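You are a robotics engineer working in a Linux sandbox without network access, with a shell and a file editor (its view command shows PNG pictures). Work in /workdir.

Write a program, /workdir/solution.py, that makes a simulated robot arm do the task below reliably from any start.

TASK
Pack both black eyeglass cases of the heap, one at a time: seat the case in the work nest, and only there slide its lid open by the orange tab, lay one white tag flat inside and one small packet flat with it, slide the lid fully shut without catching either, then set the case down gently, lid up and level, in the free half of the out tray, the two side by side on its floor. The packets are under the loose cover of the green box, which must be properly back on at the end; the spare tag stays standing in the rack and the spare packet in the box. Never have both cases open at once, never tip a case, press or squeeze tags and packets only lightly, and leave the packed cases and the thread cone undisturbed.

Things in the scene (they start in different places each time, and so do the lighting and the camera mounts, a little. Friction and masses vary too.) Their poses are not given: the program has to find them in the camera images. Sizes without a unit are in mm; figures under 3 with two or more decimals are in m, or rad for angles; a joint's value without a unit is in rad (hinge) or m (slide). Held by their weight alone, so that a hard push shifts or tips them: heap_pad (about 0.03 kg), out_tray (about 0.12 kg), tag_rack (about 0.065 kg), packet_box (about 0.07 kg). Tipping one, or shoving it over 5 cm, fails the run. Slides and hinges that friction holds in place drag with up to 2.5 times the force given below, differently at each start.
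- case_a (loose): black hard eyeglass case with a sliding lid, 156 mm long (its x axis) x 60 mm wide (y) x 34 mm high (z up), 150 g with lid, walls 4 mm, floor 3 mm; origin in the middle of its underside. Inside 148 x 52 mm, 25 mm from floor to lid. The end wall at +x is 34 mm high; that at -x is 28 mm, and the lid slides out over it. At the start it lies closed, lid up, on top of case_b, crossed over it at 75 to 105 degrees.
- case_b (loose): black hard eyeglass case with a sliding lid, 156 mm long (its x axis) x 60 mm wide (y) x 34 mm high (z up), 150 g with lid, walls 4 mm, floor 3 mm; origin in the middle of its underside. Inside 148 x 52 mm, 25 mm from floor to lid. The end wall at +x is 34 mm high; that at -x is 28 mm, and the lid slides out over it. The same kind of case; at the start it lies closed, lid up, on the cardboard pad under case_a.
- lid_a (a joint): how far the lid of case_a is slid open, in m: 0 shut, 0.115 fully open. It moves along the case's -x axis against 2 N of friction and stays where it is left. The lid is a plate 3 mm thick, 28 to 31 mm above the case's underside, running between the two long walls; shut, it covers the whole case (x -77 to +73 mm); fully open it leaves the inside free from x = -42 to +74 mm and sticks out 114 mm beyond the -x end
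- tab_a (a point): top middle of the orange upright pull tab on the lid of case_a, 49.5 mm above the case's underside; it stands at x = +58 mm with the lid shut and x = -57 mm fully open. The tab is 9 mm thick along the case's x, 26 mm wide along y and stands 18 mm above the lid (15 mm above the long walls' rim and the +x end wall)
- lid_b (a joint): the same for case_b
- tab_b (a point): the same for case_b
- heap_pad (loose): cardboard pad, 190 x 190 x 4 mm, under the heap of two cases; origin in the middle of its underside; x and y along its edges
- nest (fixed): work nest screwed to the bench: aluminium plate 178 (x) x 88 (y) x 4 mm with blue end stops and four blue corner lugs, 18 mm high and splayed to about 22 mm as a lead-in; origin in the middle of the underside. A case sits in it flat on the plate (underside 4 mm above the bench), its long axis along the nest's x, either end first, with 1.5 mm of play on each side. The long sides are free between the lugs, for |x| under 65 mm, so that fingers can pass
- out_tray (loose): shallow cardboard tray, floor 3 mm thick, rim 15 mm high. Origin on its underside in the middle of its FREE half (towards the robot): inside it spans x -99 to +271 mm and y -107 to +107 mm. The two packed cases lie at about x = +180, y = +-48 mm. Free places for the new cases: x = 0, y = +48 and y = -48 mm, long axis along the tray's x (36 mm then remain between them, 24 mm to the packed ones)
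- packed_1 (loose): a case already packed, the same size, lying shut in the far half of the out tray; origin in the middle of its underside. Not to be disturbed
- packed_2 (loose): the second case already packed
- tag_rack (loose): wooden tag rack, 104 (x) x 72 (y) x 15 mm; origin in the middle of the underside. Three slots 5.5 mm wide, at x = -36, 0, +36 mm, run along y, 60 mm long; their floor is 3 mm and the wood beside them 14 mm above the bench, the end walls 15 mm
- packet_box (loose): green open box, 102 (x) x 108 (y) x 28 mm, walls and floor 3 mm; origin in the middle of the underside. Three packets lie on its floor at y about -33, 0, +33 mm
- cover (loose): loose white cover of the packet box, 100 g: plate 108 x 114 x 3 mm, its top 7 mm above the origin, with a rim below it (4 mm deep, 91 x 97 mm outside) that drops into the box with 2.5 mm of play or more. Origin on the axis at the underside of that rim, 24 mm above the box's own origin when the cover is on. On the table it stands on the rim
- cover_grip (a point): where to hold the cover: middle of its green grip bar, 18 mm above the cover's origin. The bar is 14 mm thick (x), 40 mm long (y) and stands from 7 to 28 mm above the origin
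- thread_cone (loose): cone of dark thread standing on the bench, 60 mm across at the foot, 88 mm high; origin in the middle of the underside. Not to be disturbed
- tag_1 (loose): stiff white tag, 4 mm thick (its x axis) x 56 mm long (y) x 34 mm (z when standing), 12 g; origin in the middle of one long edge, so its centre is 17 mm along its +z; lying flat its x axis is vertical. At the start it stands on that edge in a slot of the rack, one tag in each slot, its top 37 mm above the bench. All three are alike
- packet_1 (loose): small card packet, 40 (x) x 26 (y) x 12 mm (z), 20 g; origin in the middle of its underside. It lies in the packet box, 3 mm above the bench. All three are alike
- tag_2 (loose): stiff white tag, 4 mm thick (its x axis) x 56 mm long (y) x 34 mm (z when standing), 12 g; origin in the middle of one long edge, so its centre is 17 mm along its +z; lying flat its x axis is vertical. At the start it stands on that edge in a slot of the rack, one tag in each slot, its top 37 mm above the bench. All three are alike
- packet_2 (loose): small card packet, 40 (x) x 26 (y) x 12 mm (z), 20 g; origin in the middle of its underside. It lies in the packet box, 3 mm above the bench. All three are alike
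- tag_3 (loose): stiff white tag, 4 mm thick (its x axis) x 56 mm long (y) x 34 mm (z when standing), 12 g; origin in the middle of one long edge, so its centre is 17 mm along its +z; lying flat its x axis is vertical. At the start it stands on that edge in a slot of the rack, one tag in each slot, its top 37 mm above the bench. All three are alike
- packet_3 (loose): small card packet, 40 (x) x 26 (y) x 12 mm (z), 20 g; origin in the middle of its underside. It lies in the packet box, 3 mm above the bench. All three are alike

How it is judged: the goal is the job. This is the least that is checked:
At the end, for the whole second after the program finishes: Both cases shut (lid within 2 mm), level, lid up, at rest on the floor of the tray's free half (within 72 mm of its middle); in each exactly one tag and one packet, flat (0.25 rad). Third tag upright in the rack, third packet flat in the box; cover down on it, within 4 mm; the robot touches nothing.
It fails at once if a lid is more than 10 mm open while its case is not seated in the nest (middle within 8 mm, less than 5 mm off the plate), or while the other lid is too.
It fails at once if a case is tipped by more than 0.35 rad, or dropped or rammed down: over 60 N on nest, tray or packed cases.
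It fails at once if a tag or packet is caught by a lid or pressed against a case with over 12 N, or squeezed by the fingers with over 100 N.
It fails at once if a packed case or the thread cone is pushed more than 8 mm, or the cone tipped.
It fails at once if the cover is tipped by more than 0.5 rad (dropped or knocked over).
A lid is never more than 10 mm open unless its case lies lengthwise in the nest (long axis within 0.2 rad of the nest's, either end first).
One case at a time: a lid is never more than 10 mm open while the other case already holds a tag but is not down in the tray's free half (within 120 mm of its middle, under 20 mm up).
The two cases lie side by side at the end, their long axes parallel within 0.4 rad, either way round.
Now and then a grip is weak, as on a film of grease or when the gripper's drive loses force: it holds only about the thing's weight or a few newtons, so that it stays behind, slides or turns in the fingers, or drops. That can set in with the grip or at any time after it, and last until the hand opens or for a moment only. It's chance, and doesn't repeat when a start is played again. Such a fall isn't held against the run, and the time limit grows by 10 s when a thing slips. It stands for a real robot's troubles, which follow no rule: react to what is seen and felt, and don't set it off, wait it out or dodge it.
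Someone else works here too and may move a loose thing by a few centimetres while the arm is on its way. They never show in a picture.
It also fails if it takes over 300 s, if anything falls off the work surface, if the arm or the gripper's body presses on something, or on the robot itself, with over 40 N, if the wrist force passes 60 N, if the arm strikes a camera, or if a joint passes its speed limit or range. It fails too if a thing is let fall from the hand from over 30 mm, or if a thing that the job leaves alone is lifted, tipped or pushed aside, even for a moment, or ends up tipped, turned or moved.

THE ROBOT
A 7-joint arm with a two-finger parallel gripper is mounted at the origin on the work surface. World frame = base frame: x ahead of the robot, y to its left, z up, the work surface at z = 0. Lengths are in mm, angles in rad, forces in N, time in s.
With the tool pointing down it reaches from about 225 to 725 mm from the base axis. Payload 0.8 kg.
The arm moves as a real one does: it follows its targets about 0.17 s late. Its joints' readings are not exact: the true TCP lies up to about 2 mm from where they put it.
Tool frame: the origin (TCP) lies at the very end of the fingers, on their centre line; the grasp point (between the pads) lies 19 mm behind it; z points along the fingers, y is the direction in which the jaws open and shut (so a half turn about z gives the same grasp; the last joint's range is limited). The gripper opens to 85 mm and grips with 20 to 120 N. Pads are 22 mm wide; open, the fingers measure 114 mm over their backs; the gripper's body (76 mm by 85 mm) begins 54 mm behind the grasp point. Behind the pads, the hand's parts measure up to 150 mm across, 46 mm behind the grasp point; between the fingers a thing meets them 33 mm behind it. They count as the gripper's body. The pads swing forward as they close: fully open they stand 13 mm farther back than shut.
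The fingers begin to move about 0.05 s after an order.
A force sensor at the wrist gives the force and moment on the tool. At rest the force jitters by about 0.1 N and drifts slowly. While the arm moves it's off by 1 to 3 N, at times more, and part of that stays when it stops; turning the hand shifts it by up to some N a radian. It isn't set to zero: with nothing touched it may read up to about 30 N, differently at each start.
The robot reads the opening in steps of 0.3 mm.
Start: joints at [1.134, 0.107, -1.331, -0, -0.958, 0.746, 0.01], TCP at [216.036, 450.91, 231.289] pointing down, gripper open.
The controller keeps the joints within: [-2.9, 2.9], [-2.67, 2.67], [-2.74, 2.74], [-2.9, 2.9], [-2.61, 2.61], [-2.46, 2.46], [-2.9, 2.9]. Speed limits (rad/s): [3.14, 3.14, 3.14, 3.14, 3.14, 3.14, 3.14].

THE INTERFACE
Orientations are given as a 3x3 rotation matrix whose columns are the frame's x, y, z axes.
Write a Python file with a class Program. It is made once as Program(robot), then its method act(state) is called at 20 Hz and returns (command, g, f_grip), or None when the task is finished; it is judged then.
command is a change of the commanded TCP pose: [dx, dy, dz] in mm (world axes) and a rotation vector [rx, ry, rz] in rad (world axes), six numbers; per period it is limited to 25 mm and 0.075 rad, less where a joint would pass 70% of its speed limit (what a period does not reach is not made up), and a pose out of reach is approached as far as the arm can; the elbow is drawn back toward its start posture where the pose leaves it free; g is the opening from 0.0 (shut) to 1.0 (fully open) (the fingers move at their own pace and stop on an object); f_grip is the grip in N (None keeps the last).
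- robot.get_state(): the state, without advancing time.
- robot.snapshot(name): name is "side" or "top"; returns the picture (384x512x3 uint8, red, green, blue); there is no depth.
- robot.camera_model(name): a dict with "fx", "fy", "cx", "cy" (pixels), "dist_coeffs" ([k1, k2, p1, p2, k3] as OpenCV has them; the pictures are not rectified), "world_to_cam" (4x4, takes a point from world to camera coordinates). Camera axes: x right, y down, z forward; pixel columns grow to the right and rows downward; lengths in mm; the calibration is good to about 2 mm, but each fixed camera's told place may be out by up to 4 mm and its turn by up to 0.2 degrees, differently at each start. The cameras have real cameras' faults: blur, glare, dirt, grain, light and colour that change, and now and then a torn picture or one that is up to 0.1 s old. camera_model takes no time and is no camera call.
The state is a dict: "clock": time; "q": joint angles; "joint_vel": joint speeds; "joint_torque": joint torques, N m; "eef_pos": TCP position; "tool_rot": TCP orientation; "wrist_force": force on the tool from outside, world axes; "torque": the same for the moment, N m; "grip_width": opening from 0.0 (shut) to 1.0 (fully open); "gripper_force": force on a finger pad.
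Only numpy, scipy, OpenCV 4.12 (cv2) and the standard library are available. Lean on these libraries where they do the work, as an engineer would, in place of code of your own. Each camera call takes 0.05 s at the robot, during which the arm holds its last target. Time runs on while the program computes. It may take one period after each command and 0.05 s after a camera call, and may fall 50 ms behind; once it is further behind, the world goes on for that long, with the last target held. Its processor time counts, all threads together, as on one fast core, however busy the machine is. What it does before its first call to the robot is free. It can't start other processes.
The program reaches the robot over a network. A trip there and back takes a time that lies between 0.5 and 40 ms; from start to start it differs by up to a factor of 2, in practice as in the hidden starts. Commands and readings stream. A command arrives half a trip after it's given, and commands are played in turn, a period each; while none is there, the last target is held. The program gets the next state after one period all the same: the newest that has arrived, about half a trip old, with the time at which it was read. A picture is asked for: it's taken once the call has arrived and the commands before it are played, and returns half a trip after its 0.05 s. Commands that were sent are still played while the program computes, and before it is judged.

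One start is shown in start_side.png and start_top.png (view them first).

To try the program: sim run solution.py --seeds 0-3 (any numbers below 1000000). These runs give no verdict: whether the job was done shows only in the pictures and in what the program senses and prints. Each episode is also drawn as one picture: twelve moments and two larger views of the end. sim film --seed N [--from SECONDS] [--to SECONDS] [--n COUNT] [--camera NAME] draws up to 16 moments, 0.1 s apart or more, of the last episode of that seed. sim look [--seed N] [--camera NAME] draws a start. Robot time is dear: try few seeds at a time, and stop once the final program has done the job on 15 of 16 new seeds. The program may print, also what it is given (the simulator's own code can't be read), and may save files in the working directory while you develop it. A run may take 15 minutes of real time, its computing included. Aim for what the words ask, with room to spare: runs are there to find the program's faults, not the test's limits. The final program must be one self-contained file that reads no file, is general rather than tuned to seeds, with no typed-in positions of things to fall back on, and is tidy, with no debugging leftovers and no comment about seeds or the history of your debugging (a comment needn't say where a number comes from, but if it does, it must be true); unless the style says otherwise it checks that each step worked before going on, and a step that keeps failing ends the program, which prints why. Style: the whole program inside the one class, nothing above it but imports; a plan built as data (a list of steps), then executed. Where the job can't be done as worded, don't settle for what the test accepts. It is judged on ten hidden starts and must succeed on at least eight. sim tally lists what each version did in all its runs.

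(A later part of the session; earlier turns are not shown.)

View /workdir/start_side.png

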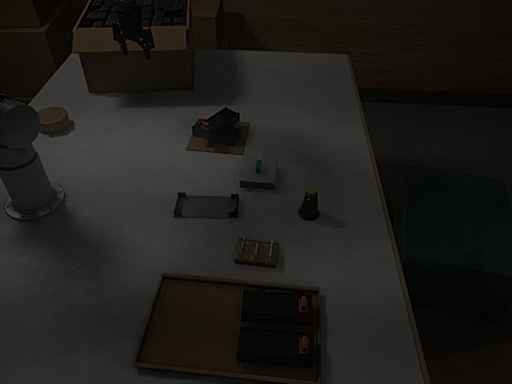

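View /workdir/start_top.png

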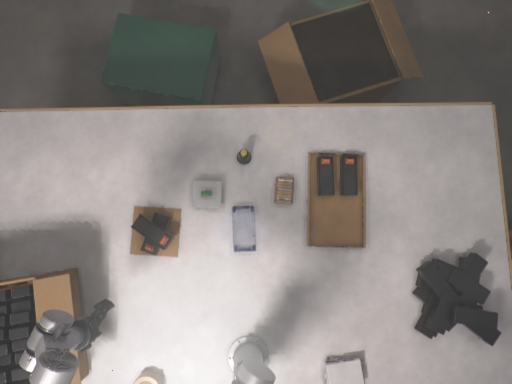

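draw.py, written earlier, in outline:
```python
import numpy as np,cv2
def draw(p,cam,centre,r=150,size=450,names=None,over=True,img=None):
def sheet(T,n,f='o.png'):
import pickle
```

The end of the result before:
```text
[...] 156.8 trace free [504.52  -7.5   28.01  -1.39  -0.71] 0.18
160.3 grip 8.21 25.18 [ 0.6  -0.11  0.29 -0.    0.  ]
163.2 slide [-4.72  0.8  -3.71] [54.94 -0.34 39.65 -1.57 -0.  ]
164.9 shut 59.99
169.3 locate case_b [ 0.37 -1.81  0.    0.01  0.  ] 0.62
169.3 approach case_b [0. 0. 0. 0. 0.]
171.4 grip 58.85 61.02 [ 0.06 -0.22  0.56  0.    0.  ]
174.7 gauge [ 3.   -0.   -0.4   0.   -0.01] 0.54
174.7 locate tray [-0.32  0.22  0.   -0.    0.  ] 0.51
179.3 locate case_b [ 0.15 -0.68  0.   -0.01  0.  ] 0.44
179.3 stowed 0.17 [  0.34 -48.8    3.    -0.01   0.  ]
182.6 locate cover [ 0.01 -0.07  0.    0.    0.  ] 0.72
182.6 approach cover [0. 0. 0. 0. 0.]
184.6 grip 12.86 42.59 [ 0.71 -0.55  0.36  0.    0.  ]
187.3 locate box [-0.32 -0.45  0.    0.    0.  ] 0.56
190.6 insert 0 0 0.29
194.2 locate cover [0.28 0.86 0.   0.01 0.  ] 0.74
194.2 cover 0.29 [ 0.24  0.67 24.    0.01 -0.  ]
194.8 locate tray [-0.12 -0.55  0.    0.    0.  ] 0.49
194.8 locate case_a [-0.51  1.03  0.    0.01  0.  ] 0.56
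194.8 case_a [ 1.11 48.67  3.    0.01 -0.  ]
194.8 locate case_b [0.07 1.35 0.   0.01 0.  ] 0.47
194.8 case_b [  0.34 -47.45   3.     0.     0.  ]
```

```bash
cd /workdir; tail -n +18 log/s2.txt | head -75| cut -c1-400; cat > tr.py <<'E'
import sys
from draw import *
T=[]
for a in sys.argv[1:]:
    s,i,j,item,rad=a.split(':');p=load(s,int(j));p.before=load(s,int(i)).views;p.note=print
    try:p.trace(item,int(rad))
    except Exception as e:print(repr(e))
    c0=p.pose[item]
    for c in('top','side'):T.append(draw(p,c,c0,70,300,[item]))
    for c in('top','side'):T.append(draw(p,c,c0,70,300,over=False))
    for c in('top','side'):
        p.views[c]=(cv2.merge([p.views[c][2]['new']]*3),*p.views[c][1:]);T.append(draw(p,c,c0,70,300,[item]))
sheet(T,6)
E
```

```text
17.7 locate cover [ 0.05 -0.19  0.    0.    0.  ] 0.82
17.7 approach cover [0. 0. 0. 0. 0.]
19.7 grip 12.86 42.29 [ 0.24  0.13  0.42 -0.    0.  ]
25.9 LOOK 2
25.9 spot cover 0.28 [299.81 183.04   0.     0.     0.  ]
25.9 locate cover [ 2.06 -4.35  0.    0.01  0.  ] 0.70
25.9 spot box 0.76 [625.67 149.79   0.     0.     0.  ]
25.9 locate box [-0.75 -0.74  0.   -0.02  0.  ] 0.71
25.9 packet_1 [ -2.64 -31.     9.     1.61   0.  ]
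25.9 packet_2 [0.86 0.99 9.   1.56 0.  ]
25.9 packet_3 [ 0.59 33.72  9.    1.61  0.  ]
28.1 LOOK 3
28.1 spot case_a 1.24 [492.91 357.    38.    -1.45   0.  ]
28.1 locate case_a [-0.48  0.28  0.    0.    0.  ] 0.69
28.1 approach case_a [0. 0. 0. 0. 0.]
30.1 grip 58.57 58.82 [ 0.61  0.58  0.73 -0.    0.  ]
34.0 LOOK 4
34.0 spot case_a 0.79 [487.47 403.31   2.    -1.49   0.  ]
34.0 spot case_a 0.91 [489.87 379.61  13.    -1.39   0.  ]
34.0 spot case_a 1.19 [489.02 367.27  24.    -1.39   0.  ]
34.0 spot case_a 1.35 [491.65 352.5   38.    -1.39   0.  ]
34.0 hunt [(array([485.92, 399.58,   8.57,  -1.44,   0.01]), np.float64(0.4345710897213352)), (array([492.1 , 355.39,  37.45,  -1.44,  -0.02]), np.float64(0.684884392222332)), (array([492.09, 355.21,  37.61,  -1.44,  -0.02]), np.float64(0.7064184716260171)), (array([492.1 , 355.33,  37.51,  -1.44,  -0.02]), np.float64(0.7068999469098377))]
36.6 LOOK 5
36.6 spot case_a 1.29 [492.49 352.35  37.51  -1.44   0.  ]
36.6 locate case_a [-0.56  1.43  0.   -0.    0.  ] 0.71
36.6 approach case_a [0. 0. 0. 0. 0.]
38.6 grip 58.57 58.85 [ 0.56  0.52  0.73 -0.    0.  ]
42.2 LOOK 6
42.2 gauge [ 1.17  0.    0.4   0.   -0.01] 0.53
44.5 insert 0 0 -0.17
46.4 LOOK 7
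46.4 spot case_a 1.31 [504.98 -23.68   4.     0.26   0.  ]
46.4 locate case_a [ 1.18 -0.1   0.    0.    0.  ] 0.58
46.4 seated -0.17 [ 1.15 -0.09  4.    0.    0.  ]
49.7 grip 8.21 25.20 [0.05 0.01 0.33 0.   0.  ]
52.6 slide [ 3.87 -2.16 -0.3 ] [-55.99  -0.19  38.29   1.57   0.  ]
55.5 LOOK 8
55.5 spot tab 0.71 [448.24   6.84   4.    -0.12   0.  ]
55.5 spot rack 0.78 [ 649.11 -148.68    0.      0.08    0.  ]
55.5 locate rack [0.   0.02 0.   0.   0.  ] 0.71
58.6 LOOK 9
58.6 spot rack 0.69 [ 649.11 -148.67    0.      0.08    0.  ]
58.6 locate rack [-0.14  0.15  0.   -0.    0.  ] 0.71
58.6 approach rack [0. 0. 0. 0. 0.]
60.7 grip 53.92 21.02 [ 0.15 -0.19  0.62 -0.   -0.  ]
67.7 lower False [15.6   1.17 13.39  1.57  0.35]
70.8 LOOK 10
70.8 spot stray 1.35 [514.11  -3.24  10.     1.42   0.  ]
70.8 spot stray 1.35 [514.11  -3.24  11.     1.42   0.  ]
70.8 trace flat [515.32  -2.29   9.     1.46   0.  ] 0.31
70.8 trace free [524.17  -3.88  26.81   1.34  -0.68] 0.17
70.8 FAIL tag_1 is not lying flat in the case
73.8 LOOK 11
73.8 spot stray 1.35 [515.28  -2.52  10.     1.42   0.  ]
73.8 spot stray 1.36 [515.28  -2.52  11.     1.42   0.  ]
73.8 trace flat [515.34  -2.22   9.     1.46   0.  ] 0.30
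73.8 trace free [524.42  -2.78  28.09   1.46  -0.62] 0.17
78.7 grip 0.00 0.00 [ 0.02  0.15  0.06 -0.    0.  ]
78.7 FAIL gripped 0 mm, not 56.0 mm
82.0 LOOK 12
82.0 spot stray 1.34 [515.52  -1.42  10.     1.42   0.  ]
82.0 spot stray 1.34 [515.52  -1.42  11.     1.42   0.  ]
82.0 trace flat [515.61  -1.98   9.     1.47   0.  ] 0.30
82.0 trace free [525.02  -3.53  27.8    1.36  -0.63] 0.17
86.9 grip 0.00 0.00 [ 0.03 -0.02  0.06 -0.    0.  ]
86.9 FAIL gripped 0 mm, not 56.0 mm
90.3 LOOK 13
90.3 spot stray 1.34 [516.12  -2.17  10.     1.42   0.  ]
90.3 spot stray 1.34 [516.12  -2.17  11.     1.42   0.  ]
90.3 trace flat [515.47  -1.96   9.     1.47   0.  ] 0.31
90.3 trace free [525.11  -3.77  28.11   1.37  -0.65] 0.16
95.1 grip 0.00 0.00 [ 0.02 -0.05  0.06 -0.    0.  ]
95.1 FAIL gripped 0 mm, not 56.0 mm
98.5 LOOK 14
98.5 spot stray 1.32 [516.22  -2.41  10.     1.42   0.  ]
```

```bash
cd /workdir; grep -B3 'trace flat' log/s3.txt | grep LOOK; python3 tr.py 2:8:10:tag_1:40 3:6:8:tag_1:40 3:8:10:packet_2:40 3:17:19:tag_2:40 3:19:21:packet_3:40
```

View /workdir/o.png

```text
63.9 LOOK 8
78.4 LOOK 10
142.6 LOOK 19
156.8 LOOK 21
spot stray 1.3485286 [514.11  -3.24  10.     1.42   0.  ]
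spot stray 1.3513745 [514.11  -3.24  11.     1.42   0.  ]
trace flat [515.74  -2.28   9.     1.47   0.  ] 0.30539828538894653
trace free [524.14  -2.57  27.08   1.44  -0.66] 0.168837308883667
spot stray 1.1925384 [504.77  -2.9   10.    -1.57   0.  ]
spot stray 1.2310759 [504.77  -2.9   11.    -1.77   0.  ]
trace flat [505.09  -5.5    9.    -1.74   0.  ] 0.23110932111740112
trace free [505.33  -6.06   8.78  -1.74   0.11] 0.22928345203399658
spot stray 0.93790007 [502.91  -7.13  10.    -1.05   0.  ]
spot stray 1.0366783 [502.91  -7.13  23.    -1.25   0.  ]
trace flat [504.27  -8.39  17.    -1.39   0.  ] 0.15475833415985107
spot stray 1.2361199 [503.85  -5.19  10.     1.42   0.  ]
spot stray 1.2498447 [503.85  -5.19  11.     1.42   0.  ]
trace flat [504.76  -5.21   9.     1.39   0.  ] 0.1937553882598877
spot stray 0.9071889 [500.19  -5.6   10.    -0.79   0.  ]
spot stray 0.99103755 [500.19  -5.6   23.    -0.99   0.  ]
trace flat [504.49  -4.97  17.    -1.13   0.  ] 0.21246039867401123
trace free [501.71  -8.86  28.89  -1.49  -0.72] 0.16585838794708252
```

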